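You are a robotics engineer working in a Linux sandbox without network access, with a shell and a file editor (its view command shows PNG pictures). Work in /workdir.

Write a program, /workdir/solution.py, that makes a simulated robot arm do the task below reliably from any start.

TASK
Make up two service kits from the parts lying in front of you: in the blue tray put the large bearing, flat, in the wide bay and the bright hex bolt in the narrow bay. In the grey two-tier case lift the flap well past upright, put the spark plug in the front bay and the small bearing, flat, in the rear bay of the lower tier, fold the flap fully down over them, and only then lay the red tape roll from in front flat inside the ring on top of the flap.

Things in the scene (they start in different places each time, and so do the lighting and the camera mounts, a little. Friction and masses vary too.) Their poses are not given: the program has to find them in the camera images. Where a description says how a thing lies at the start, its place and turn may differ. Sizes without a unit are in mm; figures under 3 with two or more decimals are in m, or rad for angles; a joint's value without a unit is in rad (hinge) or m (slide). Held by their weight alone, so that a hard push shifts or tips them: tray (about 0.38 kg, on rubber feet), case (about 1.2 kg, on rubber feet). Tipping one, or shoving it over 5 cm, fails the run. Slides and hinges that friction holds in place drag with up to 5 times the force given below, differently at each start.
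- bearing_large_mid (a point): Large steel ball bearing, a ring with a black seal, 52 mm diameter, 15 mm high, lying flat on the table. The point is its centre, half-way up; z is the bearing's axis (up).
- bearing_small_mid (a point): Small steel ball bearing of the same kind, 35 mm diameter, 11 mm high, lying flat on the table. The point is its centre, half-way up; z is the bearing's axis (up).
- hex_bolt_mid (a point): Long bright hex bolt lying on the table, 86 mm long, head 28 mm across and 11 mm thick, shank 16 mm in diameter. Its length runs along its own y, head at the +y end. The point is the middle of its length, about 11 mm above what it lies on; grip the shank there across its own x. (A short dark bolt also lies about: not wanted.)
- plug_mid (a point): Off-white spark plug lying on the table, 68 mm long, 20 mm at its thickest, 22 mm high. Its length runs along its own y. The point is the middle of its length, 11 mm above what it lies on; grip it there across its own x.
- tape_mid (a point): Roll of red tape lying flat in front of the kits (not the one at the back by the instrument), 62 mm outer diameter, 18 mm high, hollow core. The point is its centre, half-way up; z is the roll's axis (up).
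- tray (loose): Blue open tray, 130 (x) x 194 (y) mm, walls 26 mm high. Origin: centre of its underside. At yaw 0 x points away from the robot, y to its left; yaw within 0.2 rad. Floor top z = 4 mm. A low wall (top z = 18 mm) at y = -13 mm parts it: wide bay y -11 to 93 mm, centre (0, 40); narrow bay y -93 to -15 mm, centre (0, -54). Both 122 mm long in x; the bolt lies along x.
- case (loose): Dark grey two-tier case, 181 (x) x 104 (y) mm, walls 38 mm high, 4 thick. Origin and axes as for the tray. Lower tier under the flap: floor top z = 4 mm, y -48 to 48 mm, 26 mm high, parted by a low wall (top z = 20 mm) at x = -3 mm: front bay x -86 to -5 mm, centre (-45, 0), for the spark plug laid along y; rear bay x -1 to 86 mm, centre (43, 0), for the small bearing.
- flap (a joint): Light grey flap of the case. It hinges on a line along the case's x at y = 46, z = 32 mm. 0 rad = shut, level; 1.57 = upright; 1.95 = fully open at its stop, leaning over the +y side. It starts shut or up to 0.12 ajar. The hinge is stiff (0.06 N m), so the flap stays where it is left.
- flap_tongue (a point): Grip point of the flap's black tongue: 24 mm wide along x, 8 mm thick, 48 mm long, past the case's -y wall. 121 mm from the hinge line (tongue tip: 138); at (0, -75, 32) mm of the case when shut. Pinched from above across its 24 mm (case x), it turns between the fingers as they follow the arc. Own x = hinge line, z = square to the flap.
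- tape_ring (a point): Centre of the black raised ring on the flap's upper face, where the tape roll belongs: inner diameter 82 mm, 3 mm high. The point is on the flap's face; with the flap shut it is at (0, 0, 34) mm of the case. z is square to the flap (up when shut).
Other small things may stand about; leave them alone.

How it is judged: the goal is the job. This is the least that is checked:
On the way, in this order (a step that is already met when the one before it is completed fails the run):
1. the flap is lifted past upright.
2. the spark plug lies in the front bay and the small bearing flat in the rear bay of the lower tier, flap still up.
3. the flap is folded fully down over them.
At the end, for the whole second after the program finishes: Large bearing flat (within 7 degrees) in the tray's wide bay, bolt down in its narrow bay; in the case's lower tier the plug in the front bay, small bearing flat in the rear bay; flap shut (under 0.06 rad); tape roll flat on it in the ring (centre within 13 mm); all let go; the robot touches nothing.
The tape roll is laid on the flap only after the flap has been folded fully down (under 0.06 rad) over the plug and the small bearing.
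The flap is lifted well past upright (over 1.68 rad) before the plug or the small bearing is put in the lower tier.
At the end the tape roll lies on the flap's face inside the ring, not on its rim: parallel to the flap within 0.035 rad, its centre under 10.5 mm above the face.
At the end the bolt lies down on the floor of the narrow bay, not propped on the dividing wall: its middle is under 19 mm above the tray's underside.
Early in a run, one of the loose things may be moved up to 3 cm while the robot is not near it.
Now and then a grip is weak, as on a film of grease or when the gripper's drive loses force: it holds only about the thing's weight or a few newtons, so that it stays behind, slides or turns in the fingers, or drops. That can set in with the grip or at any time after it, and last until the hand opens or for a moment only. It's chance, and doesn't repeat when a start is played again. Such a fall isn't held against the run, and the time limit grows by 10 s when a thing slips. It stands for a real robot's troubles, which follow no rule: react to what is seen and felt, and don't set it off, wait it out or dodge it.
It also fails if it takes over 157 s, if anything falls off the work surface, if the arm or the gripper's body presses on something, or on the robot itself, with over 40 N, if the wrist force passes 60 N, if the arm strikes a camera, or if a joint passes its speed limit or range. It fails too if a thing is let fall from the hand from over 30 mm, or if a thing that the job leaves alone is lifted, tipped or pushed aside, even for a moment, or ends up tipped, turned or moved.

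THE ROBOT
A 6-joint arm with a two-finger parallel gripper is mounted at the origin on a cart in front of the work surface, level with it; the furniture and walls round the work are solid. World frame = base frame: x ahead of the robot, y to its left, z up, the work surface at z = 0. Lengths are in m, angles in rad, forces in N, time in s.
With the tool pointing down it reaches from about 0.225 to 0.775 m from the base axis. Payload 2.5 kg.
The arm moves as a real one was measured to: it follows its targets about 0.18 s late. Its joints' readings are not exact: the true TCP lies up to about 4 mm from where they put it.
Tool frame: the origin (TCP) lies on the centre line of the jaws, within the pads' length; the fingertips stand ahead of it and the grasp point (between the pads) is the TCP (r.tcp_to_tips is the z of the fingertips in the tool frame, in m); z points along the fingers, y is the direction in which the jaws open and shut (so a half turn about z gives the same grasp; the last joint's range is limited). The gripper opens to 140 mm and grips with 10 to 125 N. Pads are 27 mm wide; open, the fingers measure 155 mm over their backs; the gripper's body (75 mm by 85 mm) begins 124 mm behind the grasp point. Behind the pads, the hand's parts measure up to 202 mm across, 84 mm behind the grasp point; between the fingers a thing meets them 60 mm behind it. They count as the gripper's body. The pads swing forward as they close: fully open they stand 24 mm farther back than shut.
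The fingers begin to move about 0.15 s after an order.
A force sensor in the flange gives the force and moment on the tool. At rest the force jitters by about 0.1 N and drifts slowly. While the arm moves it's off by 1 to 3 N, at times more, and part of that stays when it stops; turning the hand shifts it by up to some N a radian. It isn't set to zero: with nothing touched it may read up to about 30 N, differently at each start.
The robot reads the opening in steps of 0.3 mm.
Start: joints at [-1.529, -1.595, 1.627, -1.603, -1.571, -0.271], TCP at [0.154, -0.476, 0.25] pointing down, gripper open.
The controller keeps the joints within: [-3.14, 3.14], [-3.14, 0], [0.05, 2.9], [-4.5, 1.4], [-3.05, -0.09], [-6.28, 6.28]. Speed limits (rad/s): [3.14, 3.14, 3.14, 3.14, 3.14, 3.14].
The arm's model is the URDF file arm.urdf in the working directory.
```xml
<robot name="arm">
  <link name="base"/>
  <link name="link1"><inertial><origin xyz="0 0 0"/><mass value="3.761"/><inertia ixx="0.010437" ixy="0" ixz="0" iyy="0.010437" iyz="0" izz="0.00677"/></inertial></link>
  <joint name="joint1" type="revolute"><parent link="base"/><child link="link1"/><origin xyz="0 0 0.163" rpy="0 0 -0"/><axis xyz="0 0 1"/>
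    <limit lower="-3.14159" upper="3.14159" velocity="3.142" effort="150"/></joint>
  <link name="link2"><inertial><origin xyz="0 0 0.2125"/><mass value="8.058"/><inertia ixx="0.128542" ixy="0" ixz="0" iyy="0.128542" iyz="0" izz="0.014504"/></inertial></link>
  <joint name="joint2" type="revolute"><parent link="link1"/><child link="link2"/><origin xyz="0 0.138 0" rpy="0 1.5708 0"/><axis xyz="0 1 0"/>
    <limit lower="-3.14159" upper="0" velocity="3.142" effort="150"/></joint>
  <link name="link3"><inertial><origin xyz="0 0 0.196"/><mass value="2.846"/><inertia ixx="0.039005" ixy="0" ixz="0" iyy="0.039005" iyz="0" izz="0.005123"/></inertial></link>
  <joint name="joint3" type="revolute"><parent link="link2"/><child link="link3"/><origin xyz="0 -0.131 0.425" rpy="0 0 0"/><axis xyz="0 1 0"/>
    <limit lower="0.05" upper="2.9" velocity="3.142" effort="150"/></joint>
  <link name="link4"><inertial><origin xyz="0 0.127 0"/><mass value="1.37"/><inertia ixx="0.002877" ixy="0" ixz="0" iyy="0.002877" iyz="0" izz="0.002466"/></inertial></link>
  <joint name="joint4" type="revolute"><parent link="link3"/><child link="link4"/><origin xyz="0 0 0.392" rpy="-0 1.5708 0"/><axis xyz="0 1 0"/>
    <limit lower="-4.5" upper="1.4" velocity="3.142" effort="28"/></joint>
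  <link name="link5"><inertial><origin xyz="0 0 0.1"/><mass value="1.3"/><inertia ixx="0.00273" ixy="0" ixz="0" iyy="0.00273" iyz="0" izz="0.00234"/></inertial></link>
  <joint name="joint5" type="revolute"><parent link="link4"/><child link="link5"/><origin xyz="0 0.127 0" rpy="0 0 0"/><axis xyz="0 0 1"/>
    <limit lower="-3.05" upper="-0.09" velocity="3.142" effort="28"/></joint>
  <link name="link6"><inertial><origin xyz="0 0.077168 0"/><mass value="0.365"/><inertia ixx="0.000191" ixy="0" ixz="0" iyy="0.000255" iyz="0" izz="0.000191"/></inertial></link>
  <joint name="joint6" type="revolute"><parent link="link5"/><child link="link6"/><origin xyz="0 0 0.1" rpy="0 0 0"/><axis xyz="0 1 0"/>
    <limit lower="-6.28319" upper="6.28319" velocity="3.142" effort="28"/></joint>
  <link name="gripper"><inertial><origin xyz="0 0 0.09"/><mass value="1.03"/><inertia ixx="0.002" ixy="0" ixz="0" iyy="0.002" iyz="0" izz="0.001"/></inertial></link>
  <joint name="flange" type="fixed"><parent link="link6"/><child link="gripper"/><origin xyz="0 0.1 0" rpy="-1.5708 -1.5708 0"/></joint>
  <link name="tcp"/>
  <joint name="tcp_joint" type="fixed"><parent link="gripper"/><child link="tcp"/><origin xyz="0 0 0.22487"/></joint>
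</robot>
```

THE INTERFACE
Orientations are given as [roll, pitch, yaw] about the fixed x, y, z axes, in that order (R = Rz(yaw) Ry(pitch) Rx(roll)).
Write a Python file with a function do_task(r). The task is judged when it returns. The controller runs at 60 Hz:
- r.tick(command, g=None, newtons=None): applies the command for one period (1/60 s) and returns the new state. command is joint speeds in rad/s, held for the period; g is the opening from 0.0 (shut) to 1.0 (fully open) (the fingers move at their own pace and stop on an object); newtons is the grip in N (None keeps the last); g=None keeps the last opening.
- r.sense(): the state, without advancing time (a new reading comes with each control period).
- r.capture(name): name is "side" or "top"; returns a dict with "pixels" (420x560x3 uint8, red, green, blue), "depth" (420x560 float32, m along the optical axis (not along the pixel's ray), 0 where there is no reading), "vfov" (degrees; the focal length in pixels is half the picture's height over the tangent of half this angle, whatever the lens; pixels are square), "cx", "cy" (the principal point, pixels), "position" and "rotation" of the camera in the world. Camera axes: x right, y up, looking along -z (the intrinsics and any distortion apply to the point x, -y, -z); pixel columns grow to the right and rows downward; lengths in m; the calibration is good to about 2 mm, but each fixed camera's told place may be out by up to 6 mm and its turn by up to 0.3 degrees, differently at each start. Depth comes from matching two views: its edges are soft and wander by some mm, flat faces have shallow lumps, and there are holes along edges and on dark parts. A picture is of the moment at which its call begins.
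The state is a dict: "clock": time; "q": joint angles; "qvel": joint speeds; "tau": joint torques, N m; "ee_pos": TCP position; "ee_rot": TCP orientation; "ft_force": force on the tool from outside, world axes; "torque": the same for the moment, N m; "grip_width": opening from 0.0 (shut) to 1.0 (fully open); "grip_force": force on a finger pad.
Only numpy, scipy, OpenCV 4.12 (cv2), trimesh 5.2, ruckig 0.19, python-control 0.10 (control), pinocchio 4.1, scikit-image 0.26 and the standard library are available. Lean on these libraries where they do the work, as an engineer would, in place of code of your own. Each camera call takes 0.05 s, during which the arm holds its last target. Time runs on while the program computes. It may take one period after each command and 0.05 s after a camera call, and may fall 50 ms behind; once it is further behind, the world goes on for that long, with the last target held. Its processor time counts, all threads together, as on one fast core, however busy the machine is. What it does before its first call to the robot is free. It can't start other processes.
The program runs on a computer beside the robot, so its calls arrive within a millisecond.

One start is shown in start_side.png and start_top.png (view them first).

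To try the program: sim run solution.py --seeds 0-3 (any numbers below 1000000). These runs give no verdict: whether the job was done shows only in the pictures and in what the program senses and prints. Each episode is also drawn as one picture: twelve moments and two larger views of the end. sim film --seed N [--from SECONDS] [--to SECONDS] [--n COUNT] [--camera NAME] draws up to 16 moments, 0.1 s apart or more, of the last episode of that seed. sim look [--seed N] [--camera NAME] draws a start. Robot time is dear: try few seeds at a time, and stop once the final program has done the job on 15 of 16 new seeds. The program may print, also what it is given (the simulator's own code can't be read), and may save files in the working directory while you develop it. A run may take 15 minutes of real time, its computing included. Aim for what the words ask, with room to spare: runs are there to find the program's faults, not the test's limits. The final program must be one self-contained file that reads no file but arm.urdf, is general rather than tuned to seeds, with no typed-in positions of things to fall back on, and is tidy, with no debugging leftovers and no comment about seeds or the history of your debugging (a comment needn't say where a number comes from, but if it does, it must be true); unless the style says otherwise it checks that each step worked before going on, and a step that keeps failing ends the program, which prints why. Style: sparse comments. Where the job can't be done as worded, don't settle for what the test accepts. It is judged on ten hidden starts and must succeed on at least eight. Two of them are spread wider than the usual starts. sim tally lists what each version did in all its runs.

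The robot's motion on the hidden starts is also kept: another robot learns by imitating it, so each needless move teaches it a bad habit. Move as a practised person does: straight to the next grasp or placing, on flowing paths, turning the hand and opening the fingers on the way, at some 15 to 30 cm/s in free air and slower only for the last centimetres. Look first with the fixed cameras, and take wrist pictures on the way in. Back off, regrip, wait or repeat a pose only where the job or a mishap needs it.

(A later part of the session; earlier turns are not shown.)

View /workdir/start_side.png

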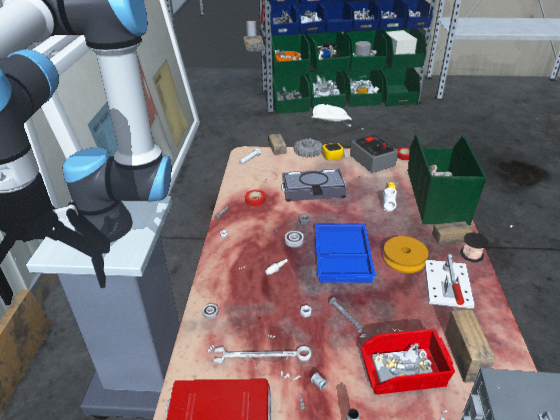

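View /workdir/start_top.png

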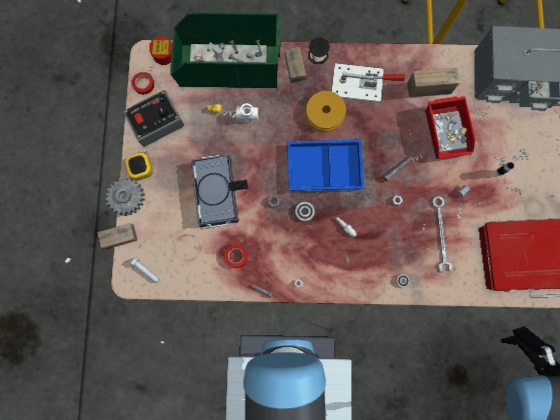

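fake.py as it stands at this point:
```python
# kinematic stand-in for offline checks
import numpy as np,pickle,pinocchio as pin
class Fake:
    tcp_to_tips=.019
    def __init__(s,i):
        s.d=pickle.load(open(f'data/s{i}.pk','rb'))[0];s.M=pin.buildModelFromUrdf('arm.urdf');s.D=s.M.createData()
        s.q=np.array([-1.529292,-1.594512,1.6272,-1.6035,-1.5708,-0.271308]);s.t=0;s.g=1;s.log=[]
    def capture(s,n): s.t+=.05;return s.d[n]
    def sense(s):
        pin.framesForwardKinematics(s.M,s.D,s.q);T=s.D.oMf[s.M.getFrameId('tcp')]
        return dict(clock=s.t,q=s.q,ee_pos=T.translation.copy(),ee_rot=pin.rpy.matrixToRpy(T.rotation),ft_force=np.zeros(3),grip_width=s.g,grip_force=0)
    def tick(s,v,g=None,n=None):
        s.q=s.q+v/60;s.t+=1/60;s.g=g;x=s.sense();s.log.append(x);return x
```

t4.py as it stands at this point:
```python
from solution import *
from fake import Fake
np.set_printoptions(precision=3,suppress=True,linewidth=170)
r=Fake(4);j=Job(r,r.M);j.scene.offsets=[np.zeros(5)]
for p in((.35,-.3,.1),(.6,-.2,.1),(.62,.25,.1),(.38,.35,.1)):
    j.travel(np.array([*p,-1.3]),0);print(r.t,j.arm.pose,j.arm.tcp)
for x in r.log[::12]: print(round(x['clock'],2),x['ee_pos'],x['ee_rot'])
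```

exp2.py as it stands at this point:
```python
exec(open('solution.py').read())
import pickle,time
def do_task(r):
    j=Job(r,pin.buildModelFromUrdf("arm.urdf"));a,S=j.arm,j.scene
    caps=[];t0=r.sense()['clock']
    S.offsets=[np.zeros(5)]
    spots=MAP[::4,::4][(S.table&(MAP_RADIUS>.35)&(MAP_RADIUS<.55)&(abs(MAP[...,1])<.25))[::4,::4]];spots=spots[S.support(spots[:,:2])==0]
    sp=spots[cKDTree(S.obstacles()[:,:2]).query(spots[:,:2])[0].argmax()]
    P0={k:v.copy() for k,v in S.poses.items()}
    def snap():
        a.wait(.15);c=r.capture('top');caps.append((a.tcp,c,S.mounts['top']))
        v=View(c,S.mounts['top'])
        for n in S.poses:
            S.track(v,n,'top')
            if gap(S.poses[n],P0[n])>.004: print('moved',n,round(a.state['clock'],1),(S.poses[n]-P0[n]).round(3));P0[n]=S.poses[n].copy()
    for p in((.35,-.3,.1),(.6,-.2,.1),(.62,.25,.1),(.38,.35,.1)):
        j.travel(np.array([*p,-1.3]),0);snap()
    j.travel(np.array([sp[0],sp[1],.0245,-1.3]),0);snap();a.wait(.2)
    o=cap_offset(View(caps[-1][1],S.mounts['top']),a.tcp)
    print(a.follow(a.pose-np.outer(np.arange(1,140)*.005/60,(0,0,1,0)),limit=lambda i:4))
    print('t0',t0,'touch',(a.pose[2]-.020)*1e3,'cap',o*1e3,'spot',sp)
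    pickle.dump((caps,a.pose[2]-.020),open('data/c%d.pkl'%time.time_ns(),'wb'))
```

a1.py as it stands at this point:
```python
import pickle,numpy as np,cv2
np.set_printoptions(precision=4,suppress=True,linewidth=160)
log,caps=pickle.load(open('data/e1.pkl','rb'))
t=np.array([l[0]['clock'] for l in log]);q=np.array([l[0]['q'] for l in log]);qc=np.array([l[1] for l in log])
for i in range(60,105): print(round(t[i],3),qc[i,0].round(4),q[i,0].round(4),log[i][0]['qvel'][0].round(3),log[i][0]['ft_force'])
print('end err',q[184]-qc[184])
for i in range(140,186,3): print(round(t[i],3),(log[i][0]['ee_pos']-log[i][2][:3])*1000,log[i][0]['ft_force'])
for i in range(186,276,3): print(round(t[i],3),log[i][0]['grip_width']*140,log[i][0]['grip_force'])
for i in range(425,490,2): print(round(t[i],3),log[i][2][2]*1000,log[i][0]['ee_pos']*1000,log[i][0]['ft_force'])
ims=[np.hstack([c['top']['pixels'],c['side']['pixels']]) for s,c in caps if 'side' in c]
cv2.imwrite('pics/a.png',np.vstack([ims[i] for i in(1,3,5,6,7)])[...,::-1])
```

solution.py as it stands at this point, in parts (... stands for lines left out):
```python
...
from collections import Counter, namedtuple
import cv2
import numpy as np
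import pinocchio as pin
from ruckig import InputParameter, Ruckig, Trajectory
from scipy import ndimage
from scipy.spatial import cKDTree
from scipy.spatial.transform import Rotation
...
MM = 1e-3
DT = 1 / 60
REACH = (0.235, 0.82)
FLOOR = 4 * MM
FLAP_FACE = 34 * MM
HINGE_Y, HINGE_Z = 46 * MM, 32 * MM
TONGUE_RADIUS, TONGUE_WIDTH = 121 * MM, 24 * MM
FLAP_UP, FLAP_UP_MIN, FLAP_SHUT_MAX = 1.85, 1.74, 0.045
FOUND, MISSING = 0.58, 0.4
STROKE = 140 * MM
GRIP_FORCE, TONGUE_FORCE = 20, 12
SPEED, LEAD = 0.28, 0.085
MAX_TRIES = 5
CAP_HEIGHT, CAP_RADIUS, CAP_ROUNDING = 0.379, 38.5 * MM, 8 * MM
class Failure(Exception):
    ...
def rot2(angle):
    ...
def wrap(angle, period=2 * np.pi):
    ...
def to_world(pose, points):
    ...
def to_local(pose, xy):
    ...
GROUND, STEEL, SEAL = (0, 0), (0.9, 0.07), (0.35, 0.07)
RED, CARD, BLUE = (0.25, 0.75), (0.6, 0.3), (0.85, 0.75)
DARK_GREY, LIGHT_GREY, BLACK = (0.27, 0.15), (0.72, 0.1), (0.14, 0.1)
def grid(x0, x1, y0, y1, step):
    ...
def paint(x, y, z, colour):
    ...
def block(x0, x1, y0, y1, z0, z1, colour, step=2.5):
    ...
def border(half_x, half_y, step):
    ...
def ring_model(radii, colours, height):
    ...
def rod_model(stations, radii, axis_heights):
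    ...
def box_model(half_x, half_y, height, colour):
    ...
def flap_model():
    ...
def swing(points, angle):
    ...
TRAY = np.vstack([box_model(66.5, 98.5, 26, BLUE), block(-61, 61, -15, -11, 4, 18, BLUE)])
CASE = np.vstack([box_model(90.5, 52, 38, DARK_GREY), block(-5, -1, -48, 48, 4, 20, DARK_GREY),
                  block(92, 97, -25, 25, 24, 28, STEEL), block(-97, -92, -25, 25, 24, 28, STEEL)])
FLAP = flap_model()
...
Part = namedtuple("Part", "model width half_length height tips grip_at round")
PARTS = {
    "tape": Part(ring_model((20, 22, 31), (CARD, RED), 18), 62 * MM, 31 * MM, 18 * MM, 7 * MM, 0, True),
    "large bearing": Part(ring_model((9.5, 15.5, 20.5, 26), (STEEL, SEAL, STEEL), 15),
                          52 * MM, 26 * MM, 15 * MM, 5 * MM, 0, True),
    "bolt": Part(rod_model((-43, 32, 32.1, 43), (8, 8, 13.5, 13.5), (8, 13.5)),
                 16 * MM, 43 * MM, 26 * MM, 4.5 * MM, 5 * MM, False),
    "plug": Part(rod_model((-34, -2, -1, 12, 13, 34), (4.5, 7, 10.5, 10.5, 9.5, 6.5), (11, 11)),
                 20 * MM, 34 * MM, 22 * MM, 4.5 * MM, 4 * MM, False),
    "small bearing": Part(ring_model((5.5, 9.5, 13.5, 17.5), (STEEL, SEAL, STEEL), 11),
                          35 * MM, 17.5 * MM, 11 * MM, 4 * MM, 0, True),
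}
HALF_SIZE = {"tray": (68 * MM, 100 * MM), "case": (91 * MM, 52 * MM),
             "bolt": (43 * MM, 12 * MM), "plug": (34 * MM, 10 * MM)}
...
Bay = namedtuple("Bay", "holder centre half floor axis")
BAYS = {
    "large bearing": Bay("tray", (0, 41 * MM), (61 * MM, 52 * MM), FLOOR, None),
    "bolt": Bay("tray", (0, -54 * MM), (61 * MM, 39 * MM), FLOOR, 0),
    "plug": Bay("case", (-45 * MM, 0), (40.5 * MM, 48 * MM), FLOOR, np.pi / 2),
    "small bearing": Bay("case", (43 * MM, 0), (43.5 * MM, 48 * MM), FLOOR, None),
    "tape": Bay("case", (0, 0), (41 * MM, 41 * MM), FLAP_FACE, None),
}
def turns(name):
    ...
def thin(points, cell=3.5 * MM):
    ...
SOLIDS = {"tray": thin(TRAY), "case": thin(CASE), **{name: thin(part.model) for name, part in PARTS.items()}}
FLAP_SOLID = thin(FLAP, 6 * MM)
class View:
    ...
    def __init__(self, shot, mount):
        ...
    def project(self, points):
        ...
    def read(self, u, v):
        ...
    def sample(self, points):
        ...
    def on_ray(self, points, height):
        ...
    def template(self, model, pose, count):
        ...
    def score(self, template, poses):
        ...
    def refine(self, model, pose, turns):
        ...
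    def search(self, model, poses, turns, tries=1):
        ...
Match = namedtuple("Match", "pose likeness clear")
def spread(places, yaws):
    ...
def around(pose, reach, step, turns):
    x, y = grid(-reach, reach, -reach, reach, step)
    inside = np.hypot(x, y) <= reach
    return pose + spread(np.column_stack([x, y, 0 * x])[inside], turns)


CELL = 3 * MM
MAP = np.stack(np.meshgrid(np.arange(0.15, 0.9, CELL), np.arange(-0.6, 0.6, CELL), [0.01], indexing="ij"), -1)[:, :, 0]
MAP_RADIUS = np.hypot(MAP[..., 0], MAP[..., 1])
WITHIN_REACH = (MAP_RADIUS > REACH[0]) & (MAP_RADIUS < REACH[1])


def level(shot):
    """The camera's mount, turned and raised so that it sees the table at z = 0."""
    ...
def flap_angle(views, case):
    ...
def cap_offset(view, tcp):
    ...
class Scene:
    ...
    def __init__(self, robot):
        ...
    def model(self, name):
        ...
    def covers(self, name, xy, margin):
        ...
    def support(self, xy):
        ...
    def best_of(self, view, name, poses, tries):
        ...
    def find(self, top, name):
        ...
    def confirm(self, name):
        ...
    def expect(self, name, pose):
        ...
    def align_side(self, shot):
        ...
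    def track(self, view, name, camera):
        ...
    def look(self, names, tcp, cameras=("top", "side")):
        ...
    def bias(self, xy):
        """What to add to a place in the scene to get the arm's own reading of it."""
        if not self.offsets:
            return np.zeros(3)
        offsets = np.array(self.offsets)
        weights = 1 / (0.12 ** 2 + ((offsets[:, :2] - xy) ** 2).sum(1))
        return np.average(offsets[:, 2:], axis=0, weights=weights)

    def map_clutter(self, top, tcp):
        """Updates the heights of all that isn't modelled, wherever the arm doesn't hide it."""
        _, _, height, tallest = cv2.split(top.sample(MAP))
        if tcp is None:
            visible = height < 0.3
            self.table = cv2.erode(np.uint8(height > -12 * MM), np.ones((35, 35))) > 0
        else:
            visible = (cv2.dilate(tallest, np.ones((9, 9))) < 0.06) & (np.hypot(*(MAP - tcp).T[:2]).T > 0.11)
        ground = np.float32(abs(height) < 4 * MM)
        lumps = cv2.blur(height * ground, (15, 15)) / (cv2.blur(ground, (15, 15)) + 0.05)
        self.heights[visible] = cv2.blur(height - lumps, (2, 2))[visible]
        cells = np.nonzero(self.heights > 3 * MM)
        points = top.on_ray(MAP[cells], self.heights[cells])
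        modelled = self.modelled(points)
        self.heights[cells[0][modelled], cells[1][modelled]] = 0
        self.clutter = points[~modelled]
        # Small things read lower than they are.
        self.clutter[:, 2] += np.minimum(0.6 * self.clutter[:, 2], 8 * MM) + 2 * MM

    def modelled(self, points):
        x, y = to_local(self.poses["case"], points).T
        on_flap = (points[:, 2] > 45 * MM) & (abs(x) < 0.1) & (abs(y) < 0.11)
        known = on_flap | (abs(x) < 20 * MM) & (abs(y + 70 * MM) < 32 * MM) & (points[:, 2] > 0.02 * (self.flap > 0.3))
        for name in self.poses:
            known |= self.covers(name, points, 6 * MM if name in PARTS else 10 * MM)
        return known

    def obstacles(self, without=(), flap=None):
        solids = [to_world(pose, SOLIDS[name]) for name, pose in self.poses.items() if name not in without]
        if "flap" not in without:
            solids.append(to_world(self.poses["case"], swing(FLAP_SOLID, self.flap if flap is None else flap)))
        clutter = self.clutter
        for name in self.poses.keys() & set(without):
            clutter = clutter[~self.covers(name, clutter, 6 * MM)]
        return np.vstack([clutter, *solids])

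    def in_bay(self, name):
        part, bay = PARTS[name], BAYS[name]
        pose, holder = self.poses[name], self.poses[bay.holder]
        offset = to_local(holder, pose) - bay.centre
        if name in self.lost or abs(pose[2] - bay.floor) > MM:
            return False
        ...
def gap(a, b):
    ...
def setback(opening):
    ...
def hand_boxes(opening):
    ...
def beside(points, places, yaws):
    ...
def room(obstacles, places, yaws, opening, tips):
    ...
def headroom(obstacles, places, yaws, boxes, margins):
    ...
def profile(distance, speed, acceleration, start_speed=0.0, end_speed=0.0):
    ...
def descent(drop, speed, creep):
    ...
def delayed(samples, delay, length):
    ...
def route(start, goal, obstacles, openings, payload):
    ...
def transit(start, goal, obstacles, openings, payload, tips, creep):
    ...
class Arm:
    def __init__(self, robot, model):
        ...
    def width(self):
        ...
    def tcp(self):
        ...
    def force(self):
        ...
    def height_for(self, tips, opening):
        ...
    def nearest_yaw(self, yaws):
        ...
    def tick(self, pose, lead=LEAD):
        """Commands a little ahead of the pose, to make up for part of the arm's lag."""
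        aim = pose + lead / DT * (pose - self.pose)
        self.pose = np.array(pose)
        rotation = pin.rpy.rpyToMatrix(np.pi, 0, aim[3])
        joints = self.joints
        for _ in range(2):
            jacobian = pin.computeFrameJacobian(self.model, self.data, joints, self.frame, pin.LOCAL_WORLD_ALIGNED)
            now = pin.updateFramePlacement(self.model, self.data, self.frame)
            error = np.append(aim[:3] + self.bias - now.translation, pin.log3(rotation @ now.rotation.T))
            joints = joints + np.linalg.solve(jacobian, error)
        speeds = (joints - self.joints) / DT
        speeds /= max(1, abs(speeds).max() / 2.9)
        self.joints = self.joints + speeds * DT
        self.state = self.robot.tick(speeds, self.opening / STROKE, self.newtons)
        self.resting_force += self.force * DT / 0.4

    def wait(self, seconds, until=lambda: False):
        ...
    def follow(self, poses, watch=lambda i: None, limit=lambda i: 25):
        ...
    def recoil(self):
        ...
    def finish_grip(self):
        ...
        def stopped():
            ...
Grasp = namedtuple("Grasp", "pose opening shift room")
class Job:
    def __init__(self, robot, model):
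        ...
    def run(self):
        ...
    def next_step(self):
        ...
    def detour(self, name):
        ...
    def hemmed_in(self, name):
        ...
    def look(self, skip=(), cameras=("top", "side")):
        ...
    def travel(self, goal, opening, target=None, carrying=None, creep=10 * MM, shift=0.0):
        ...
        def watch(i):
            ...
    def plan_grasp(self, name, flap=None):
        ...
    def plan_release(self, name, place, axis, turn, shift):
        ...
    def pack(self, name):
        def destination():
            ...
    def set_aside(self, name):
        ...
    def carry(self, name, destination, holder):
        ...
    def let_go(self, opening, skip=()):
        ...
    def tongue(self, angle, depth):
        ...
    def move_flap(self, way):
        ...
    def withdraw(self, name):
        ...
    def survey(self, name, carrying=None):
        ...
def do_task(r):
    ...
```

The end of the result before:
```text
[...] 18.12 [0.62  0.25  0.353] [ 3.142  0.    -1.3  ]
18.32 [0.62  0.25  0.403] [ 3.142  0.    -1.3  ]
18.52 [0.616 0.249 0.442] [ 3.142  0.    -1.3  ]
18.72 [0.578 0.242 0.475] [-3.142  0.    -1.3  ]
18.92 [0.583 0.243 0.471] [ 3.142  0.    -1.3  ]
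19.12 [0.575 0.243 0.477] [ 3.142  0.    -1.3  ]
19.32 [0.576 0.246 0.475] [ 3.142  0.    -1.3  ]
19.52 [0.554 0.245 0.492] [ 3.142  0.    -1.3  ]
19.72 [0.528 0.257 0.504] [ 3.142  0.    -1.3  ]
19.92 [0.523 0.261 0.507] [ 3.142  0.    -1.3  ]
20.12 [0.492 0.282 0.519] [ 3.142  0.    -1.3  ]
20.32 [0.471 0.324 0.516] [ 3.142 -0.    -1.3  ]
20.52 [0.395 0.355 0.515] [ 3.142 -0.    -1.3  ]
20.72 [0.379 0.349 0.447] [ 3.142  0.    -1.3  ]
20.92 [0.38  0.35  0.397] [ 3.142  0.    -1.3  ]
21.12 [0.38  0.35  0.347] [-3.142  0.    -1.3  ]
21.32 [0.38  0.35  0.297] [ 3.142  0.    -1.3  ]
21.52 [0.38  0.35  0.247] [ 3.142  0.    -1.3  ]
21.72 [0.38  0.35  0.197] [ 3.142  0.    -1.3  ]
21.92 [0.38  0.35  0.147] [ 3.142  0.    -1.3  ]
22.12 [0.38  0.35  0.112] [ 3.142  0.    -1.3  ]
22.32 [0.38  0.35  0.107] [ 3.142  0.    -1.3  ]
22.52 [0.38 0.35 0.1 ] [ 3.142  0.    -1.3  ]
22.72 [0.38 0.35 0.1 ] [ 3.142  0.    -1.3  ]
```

```bash
cd /workdir; python3 - <<'E'
s=open('solution.py').read()
s=s.replace('''            visible = height < 0.3
''','''            visible = tallest < 0.25
''').replace("cv2.blur(height - lumps, (2, 2))[visible]","cv2.blur((height - lumps) * visible, (2, 2))[visible]")
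s=s.replace('''        speeds = (joints - self.joints) / DT
''','''        if abs(joints - self.joints).max() > 0.3:
            raise Failure("the path leaves the arm's reach")
        speeds = (joints - self.joints) / DT
''')
open('solution.py','w').write(s)
E
cat > t4.py <<'E'
from solution import *
from fake import Fake
import time
np.set_printoptions(precision=3,suppress=True,linewidth=170)
ims=[]
for i in range(16):
  r=Fake(i);j=Job(r,r.M);S=j.scene;S.offsets=[np.zeros(5)];o=[]
  for n in PARTS:
    t=time.time();g=j.plan_grasp(n);t1=time.time();k=len(r.log);j.travel(g.pose,g.opening);z=max(x['ee_pos'][2] for x in r.log[k:]);o.append(f'{n[:5]} room {g.room*1e3:.0f} z {z:.2f} T {(len(r.log)-k)/60:.1f} {j.hemmed_in(n)*"HEM"}')
  q=np.array([x['q'] for x in r.log]);print(i,len(S.clutter),S.clutter[:,2].max().round(2),abs(np.diff(q,axis=0)).max().round(3)*60,' | '.join(o))
  if i in(0,3,11,13):
    im=np.zeros((750,1200,3),np.uint8)
    for p in S.obstacles(): cv2.circle(im,(int((.6-p[1])*1e3),int((.9-p[0])*1e3)),2,cv2.applyColorMap(np.uint8([[min(255,30+p[2]*4000)]]),cv2.COLORMAP_TURBO)[0,0].tolist(),-1)
    ims.append(cv2.resize(im,None,fx=.7,fy=.7,interpolation=cv2.INTER_AREA))
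cv2.imwrite('pics/a.png',np.vstack([np.hstack(ims[:2]),np.hstack(ims[2:])]))
E
python3 t4.py
```

View /workdir/pics/a.png

```text
Traceback (most recent call last):
  File "/workdir/t4.py", line 9, in <module>
    t=time.time();g=j.plan_grasp(n);t1=time.time();k=len(r.log);j.travel(g.pose,g.opening);z=max(x['ee_pos'][2] for x in r.log[k:]);o.append(f'{n[:5]} room {g.room*1e3:.0f} z {z:.2f} T {(len(r.log)-k)/60:.1f} {j.hemmed_in(n)*"HEM"}')
                                                                                                                                                                                                                  ~~~~~~~~~~~~~~^~~~~~
TypeError: can't multiply sequence by non-int of type 'numpy.bool'
```

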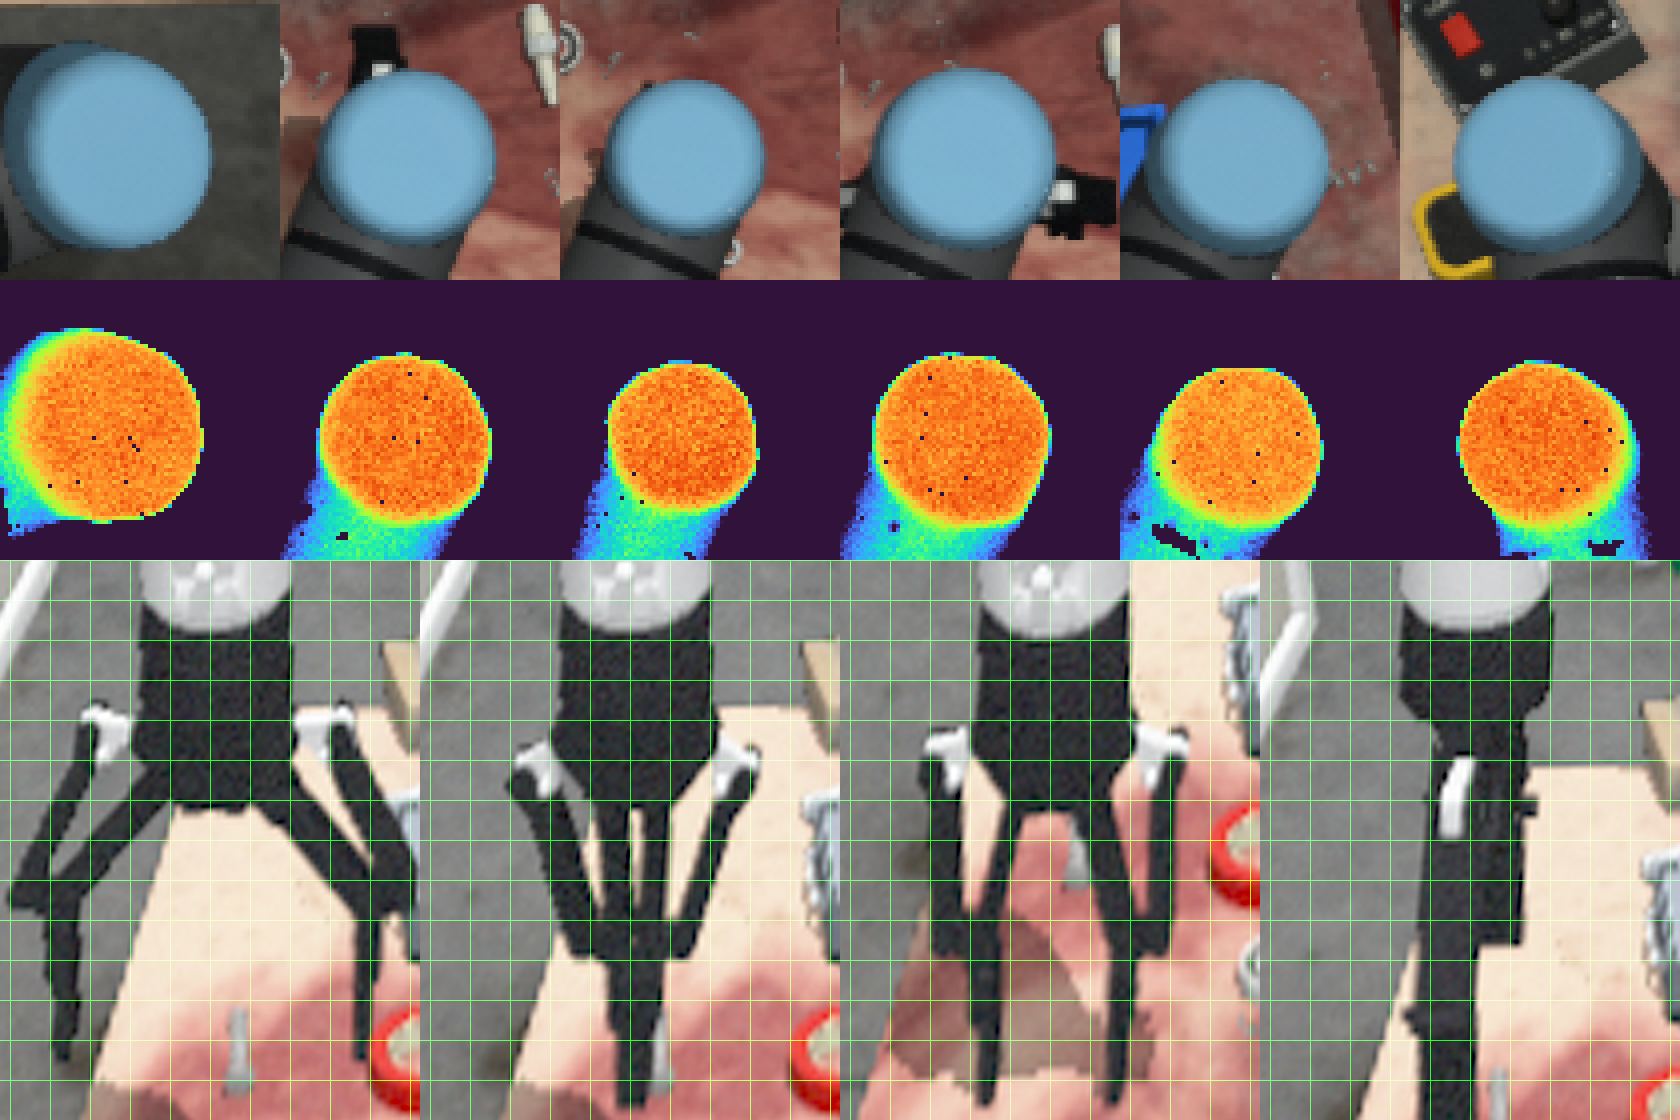

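```bash
cd /workdir; sed -i 's/{j.hemmed_in(n)\*"HEM"}/{int(j.hemmed_in(n))*"HEM"}/' t4.py; python3 t4.py
```

View /workdir/pics/a.png

```text
0 14296 0.26 1.3199999999999998 tape room 9 z 0.25 T 3.5  | large room 12 z 0.08 T 2.9  | bolt room 6 z 0.09 T 3.7 HEM | plug room 12 z 0.09 T 3.3  | small room 12 z 0.08 T 2.2 
1 14005 0.26 1.98 tape room 1 z 0.25 T 4.2  | large room 12 z 0.08 T 1.9  | bolt room 12 z 0.08 T 3.4  | plug room 12 z 0.08 T 3.0  | small room 10 z 0.08 T 2.4 
2 13441 0.25 1.02 tape room 12 z 0.25 T 2.3  | large room 12 z 0.08 T 2.4  | bolt room 12 z 0.08 T 2.2  | plug room 12 z 0.08 T 2.2  | small room 12 z 0.08 T 2.0 
3 13259 0.26 1.74 tape room 12 z 0.25 T 3.3  | large room 9 z 0.08 T 2.2 HEM | bolt room 12 z 0.08 T 2.8  | plug room 12 z 0.08 T 2.0  | small room 12 z 0.08 T 3.0 
4 14073 0.26 1.38 tape room 12 z 0.25 T 4.1  | large room 12 z 0.09 T 3.1  | bolt room 12 z 0.08 T 2.6  | plug room 12 z 0.09 T 2.8  | small room 9 z 0.09 T 2.8 
5 13139 0.24 1.2 tape room 12 z 0.25 T 3.6  | large room 3 z 0.08 T 2.3  | bolt room 12 z 0.08 T 3.5  | plug room 12 z 0.08 T 2.8  | small room 12 z 0.08 T 2.5 
6 13650 0.25 1.5 tape room 12 z 0.25 T 2.5  | large room 12 z 0.08 T 3.5  | bolt room 12 z 0.08 T 1.9  | plug room -0 z 0.08 T 2.5 HEM | small room 12 z 0.09 T 2.4 
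7 14092 0.26 1.38 tape room 12 z 0.25 T 3.2 HEM | large room 12 z 0.09 T 2.5  | bolt room 12 z 0.08 T 3.6  | plug room 12 z 0.08 T 2.5  | small room 12 z 0.08 T 2.1 
8 13440 0.24 1.74 tape room 12 z 0.25 T 3.2  | large room 12 z 0.08 T 2.5  | bolt room 12 z 0.08 T 1.9  | plug room 4 z 0.08 T 2.6  | small room 12 z 0.08 T 2.9 
9 13331 0.24 1.0799999999999998 tape room 12 z 0.25 T 4.3  | large room 12 z 0.08 T 3.5  | bolt room 12 z 0.08 T 2.4  | plug room -2 z 0.08 T 2.0  | small room 7 z 0.08 T 2.4 
10 13603 0.25 1.98 tape room 12 z 0.25 T 2.4  | large room 12 z 0.09 T 2.3  | bolt room 12 z 0.09 T 2.7  | plug room 12 z 0.08 T 3.4  | small room 9 z 0.08 T 1.8 
11 13696 0.25 1.92 tape room 10 z 0.25 T 2.5  | large room 12 z 0.09 T 2.2  | bolt room 12 z 0.08 T 3.0  | plug room 12 z 0.08 T 2.4  | small room 12 z 0.08 T 2.1 
12 13782 0.25 1.26 tape room 12 z 0.25 T 4.0  | large room 12 z 0.09 T 3.6  | bolt room 10 z 0.09 T 3.2  | plug room 12 z 0.10 T 2.7  | small room 12 z 0.09 T 2.7 
13 14352 0.26 1.3199999999999998 tape room 12 z 0.25 T 2.2  | large room 12 z 0.08 T 3.5  | bolt room 12 z 0.08 T 1.8  | plug room 12 z 0.09 T 2.3  | small room 8 z 0.08 T 2.2 
14 14449 0.25 1.26 tape room 12 z 0.25 T 2.8  | large room 10 z 0.08 T 2.4  | bolt room 12 z 0.08 T 3.1  | plug room 3 z 0.08 T 3.7  | small room 12 z 0.08 T 2.0 
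15 13837 0.25 1.7999999999999998 tape room 12 z 0.25 T 2.6  | large room 0 z 0.08 T 2.0  | bolt room 12 z 0.08 T 3.0  | plug room 4 z 0.08 T 2.1  | small room 5 z 0.08 T 1.7
```

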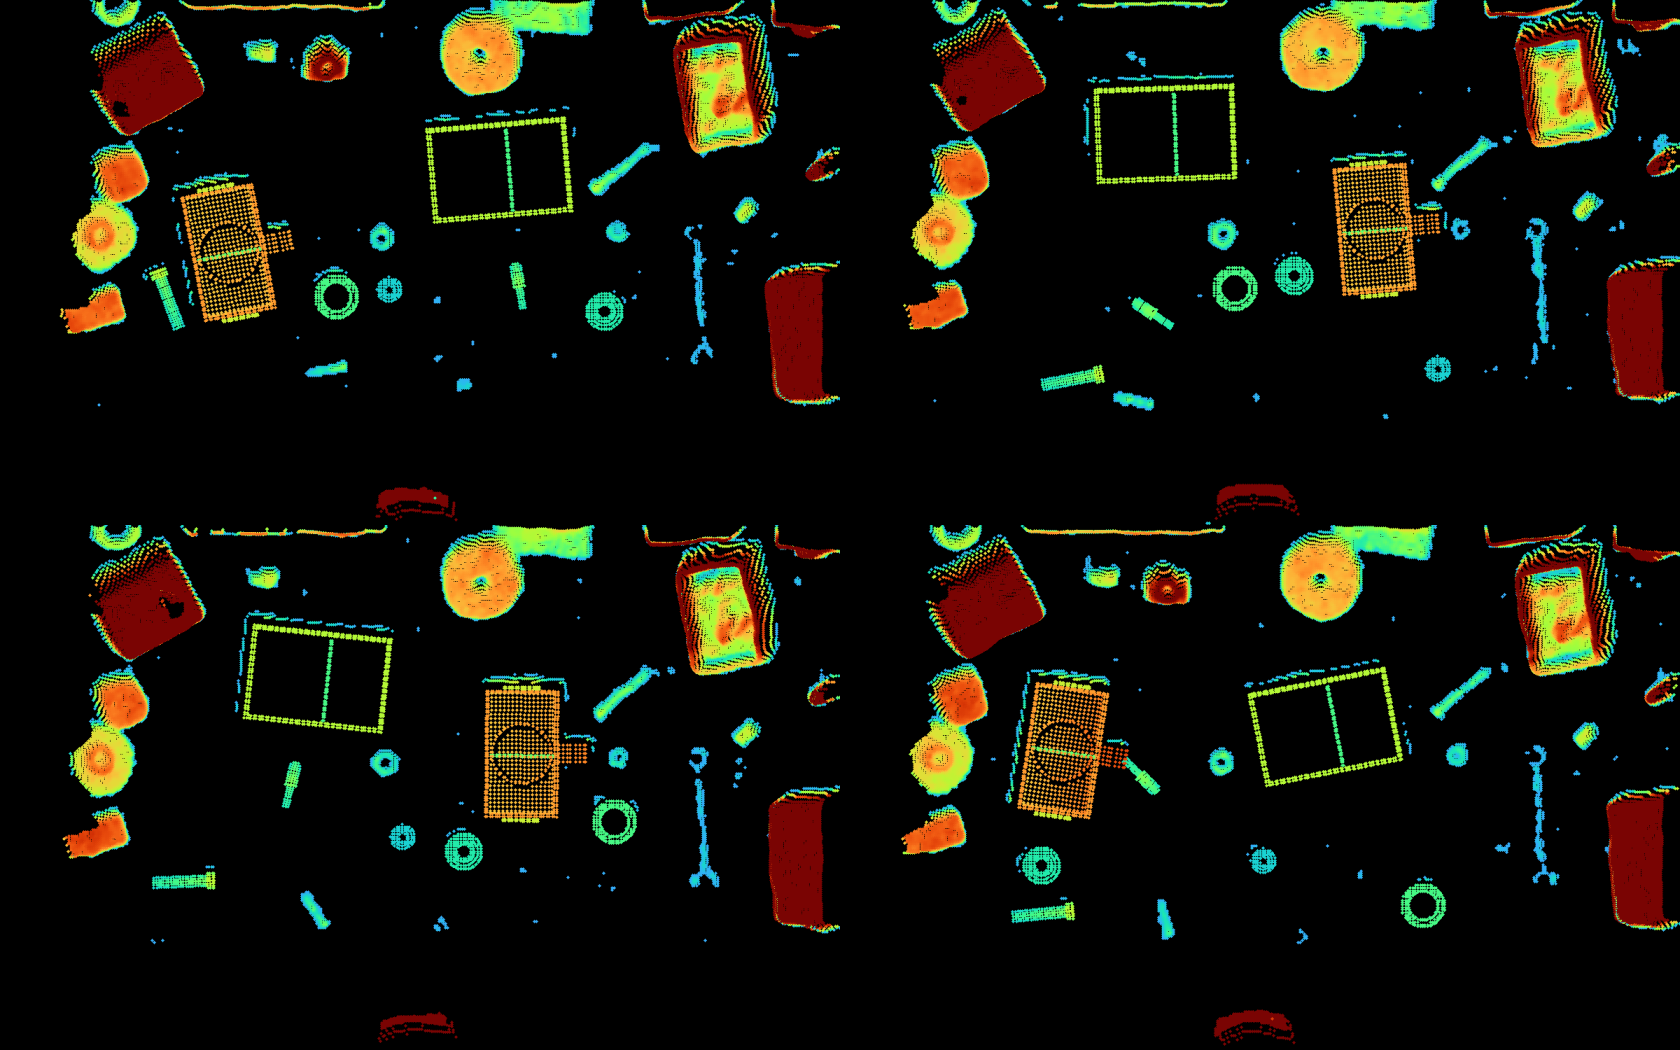

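```bash
cd /workdir; python3 - <<'E'
s=open('solution.py').read()
a=s.index("    def map_clutter");b=s.index("    def obstacles")
s=s[:a]+'''    def map_clutter(self, top, tcp):
        """Updates the heights of all that isn't modelled, wherever the arm doesn't hide it."""
        bright, saturation, height, tallest = cv2.split(top.sample(MAP))
        if tcp is None:
            visible = (tallest < 0.25) & (MAP_RADIUS > REACH[0])
            self.table = cv2.erode(np.uint8(height > -12 * MM), np.ones((35, 35))) > 0
        else:
            visible = cv2.dilate(tallest, np.ones((9, 9))) < 0.06
            visible &= np.hypot(MAP[..., 0] - tcp[0], MAP[..., 1] - tcp[1]) > 0.11
        ground = np.float32(abs(height) < 4 * MM)
        lumps = cv2.blur(height * ground, (15, 15)) / (cv2.blur(ground, (15, 15)) + 0.05)
        height = cv2.GaussianBlur((height - lumps) * visible, (3, 3), 0.7)
        steel = (saturation < 0.14) & (bright > 0.65) & (height > 1 * MM)
        self.heights[visible] = np.maximum(height, 4 * MM * steel)[visible]
        cells = np.nonzero(self.heights > 3 * MM)
        self.heights[cells] *= ~self.modelled(top, top.on_ray(MAP[cells], self.heights[cells]))
        _, labels, stats, _ = cv2.connectedComponentsWithStats(np.uint8(self.heights > 3 * MM))
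        cells = np.nonzero((labels > 0) & (stats[labels, cv2.CC_STAT_AREA] > 7))
        self.clutter = top.on_ray(MAP[cells], self.heights[cells])
        # Small things read lower than they are.
        self.clutter[:, 2] += np.minimum(0.6 * self.clutter[:, 2], 8 * MM) + 2 * MM

    def modelled(self, top, points):
        """Which depth readings belong to a known thing or to the blurred edge behind it."""
        known = np.zeros(len(points), bool)
        for name, pose in self.poses.items():
            near = np.flatnonzero(np.hypot(*(points[:, :2] - pose[:2]).T) < (0.07 if name in PARTS else 0.16))
            height = pose[2] + (PARTS[name].height if name in PARTS else 35 * MM)
            for place in (points[near], top.on_ray(points[near], height)):
                known[near] |= self.covers(name, place, 6 * MM if name in PARTS else 10 * MM)
                if name == "case":
                    x, y = to_local(pose, place).T
                    known[near] |= (abs(x) < 20 * MM) & (abs(y + 70 * MM) < 30 * MM) & (self.flap < 0.5)
                    known[near] |= (abs(x) < 0.1) & (abs(y) < 0.11) & (place[:, 2] > 45 * MM)
        return known

'''+s[b:]
open('solution.py','w').write(s)
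E
python3 t4.py
```

View /workdir/pics/a.png

```text
0 13940 0.11 1.3199999999999998 tape room 12 z 0.25 T 3.5  | large room 12 z 0.08 T 2.9  | bolt room 10 z 0.09 T 3.8 HEM | plug room 12 z 0.09 T 3.4  | small room 12 z 0.08 T 2.2 
1 13718 0.11 1.92 tape room 12 z 0.25 T 4.2  | large room 12 z 0.08 T 1.9  | bolt room 12 z 0.08 T 3.4  | plug room 12 z 0.08 T 2.3  | small room 12 z 0.08 T 2.3 
2 13247 0.11 2.1 tape room 12 z 0.25 T 2.3  | large room 12 z 0.08 T 2.3  | bolt room 12 z 0.08 T 2.3  | plug room 12 z 0.08 T 2.2  | small room 12 z 0.08 T 2.0 
3 12980 0.11 1.2 tape room 12 z 0.25 T 3.3  | large room 12 z 0.08 T 1.8  | bolt room 12 z 0.08 T 2.8  | plug room 12 z 0.08 T 2.0  | small room 12 z 0.08 T 3.0 
4 13812 0.11 1.26 tape room 12 z 0.25 T 4.1  | large room 12 z 0.09 T 3.2  | bolt room 12 z 0.09 T 2.6  | plug room 12 z 0.09 T 2.8  | small room 12 z 0.09 T 2.8 
5 12946 0.11 1.98 tape room 12 z 0.25 T 3.6  | large room 12 z 0.08 T 2.3  | bolt room 12 z 0.08 T 3.5  | plug room 12 z 0.08 T 2.8  | small room 12 z 0.08 T 2.5 
6 13475 0.11 1.2 tape room 12 z 0.25 T 2.5  | large room 12 z 0.08 T 3.5  | bolt room 12 z 0.08 T 1.9  | plug room 12 z 0.08 T 2.4  | small room 12 z 0.09 T 2.4 
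7 13816 0.11 1.26 tape room 12 z 0.25 T 3.2  | large room 12 z 0.09 T 2.5  | bolt room 12 z 0.08 T 3.6  | plug room 12 z 0.08 T 2.5  | small room 12 z 0.08 T 2.1 
8 13281 0.11 1.74 tape room 12 z 0.25 T 3.2  | large room 12 z 0.08 T 2.5  | bolt room 12 z 0.08 T 1.9  | plug room 12 z 0.08 T 2.6  | small room 12 z 0.08 T 2.9 
9 13146 0.1 1.02 tape room 12 z 0.25 T 4.2  | large room 12 z 0.09 T 3.5  | bolt room 12 z 0.08 T 2.4  | plug room 12 z 0.08 T 2.0  | small room 12 z 0.08 T 2.4 
10 13382 0.11 0.96 tape room 12 z 0.25 T 2.4  | large room 12 z 0.09 T 2.3  | bolt room 12 z 0.09 T 2.7  | plug room 12 z 0.08 T 3.4  | small room 12 z 0.08 T 1.8 
11 13490 0.11 1.92 tape room 12 z 0.25 T 2.5  | large room 12 z 0.09 T 2.4  | bolt room 12 z 0.08 T 3.0  | plug room 12 z 0.08 T 2.4  | small room 12 z 0.08 T 2.1 
12 13489 0.11 1.02 tape room 12 z 0.25 T 4.0  | large room 12 z 0.09 T 3.6  | bolt room 12 z 0.09 T 3.2  | plug room 12 z 0.10 T 2.7  | small room 12 z 0.09 T 2.8 
13 14060 0.11 0.84 tape room 12 z 0.25 T 2.2  | large room 12 z 0.08 T 3.5  | bolt room 12 z 0.08 T 1.8  | plug room 12 z 0.09 T 2.3  | small room 12 z 0.08 T 2.2 
14 14271 0.1 1.26 tape room 12 z 0.25 T 2.8  | large room 12 z 0.08 T 2.4  | bolt room 12 z 0.08 T 3.1  | plug room 12 z 0.08 T 3.6  | small room 12 z 0.08 T 2.0 
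15 13683 0.1 1.14 tape room 12 z 0.25 T 2.6  | large room 12 z 0.08 T 2.0  | bolt room 12 z 0.08 T 3.0  | plug room 12 z 0.08 T 2.1  | small room 12 z 0.08 T 1.7
```

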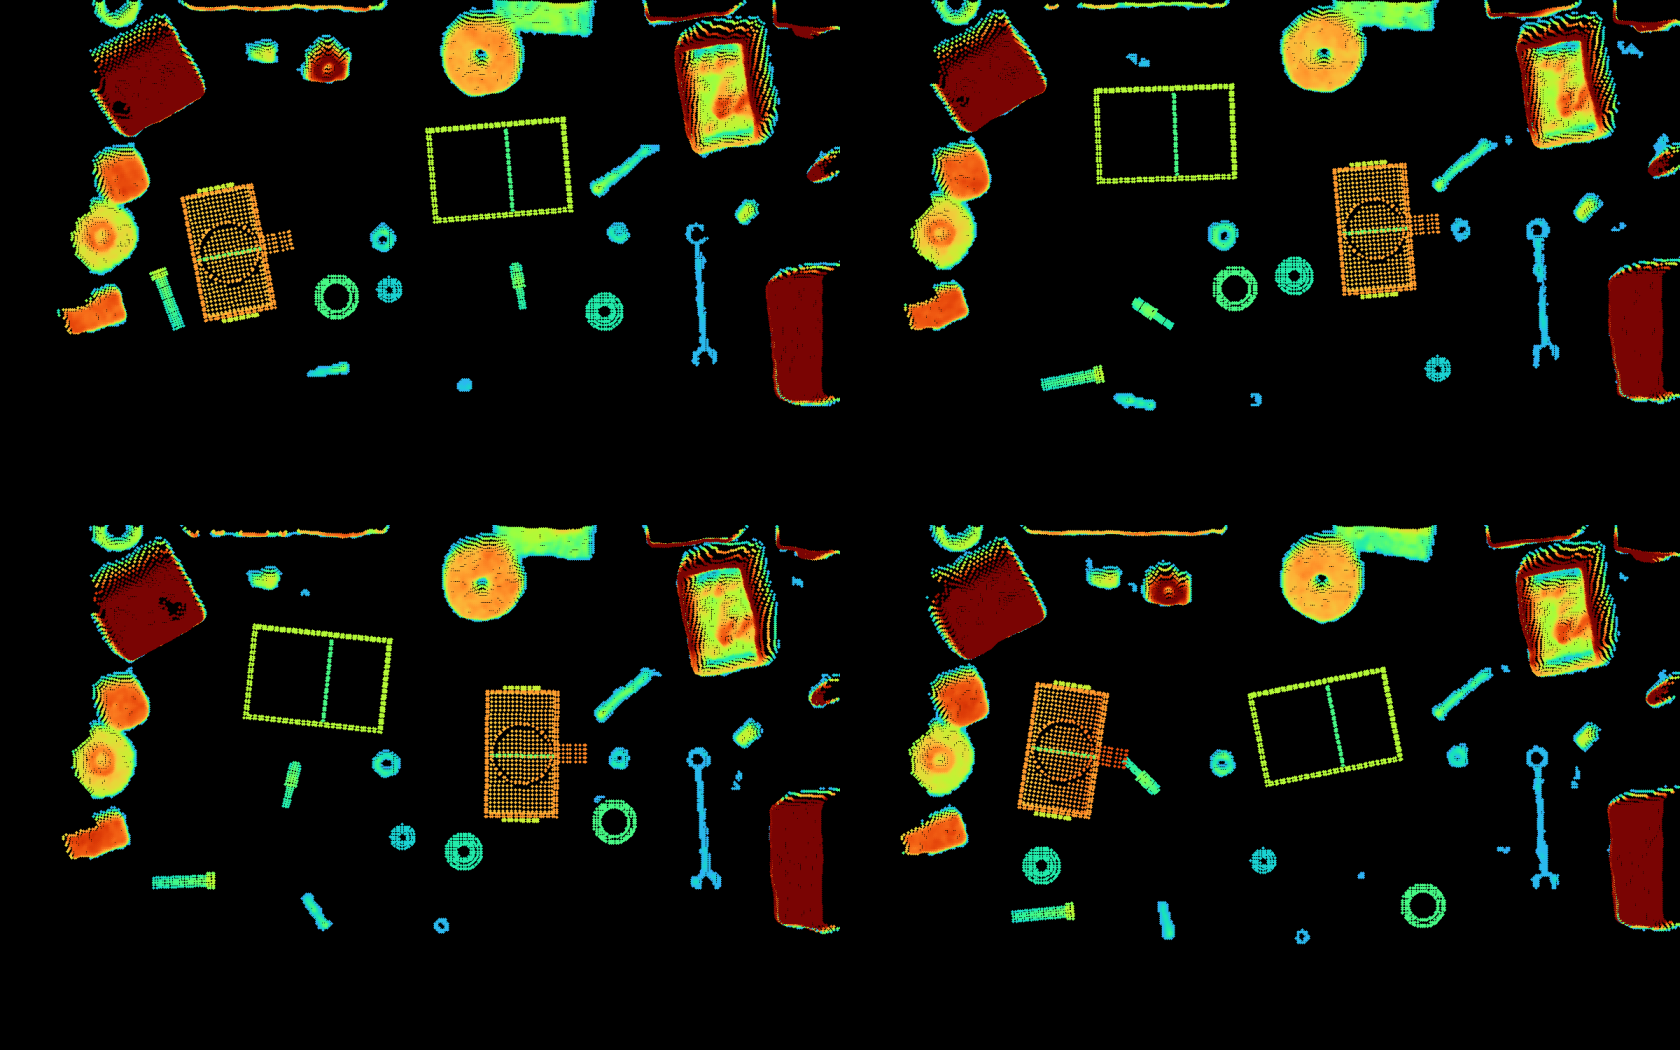

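```bash
cd /workdir; sed -i 's/np.arange(0.15, 0.9, CELL)/np.arange(0.2, 0.96, CELL)/' solution.py; sim run exp2.py --seeds 2
```

```text
seed 2: ran (13.88 s, 0.62 s of it while the program computed)
  peaks (forces smoothed over 0.04 s; joint_speed as a share of its limit): {'wrist_N': 9.88, 'joint_speed': 0.22}
  printed:
    moved large bearing 2.4 [0.009 0.028 0.    0.   ]
    contact
    t0 0.7167 touch 1.4007892222699867 cap [ 2.06243554 -3.82803155 -0.92661899] spot [ 0.428 -0.168  0.01 ]
seed 2 drawn, picture: /workdir/pics/film_24_2.png
1 run
```

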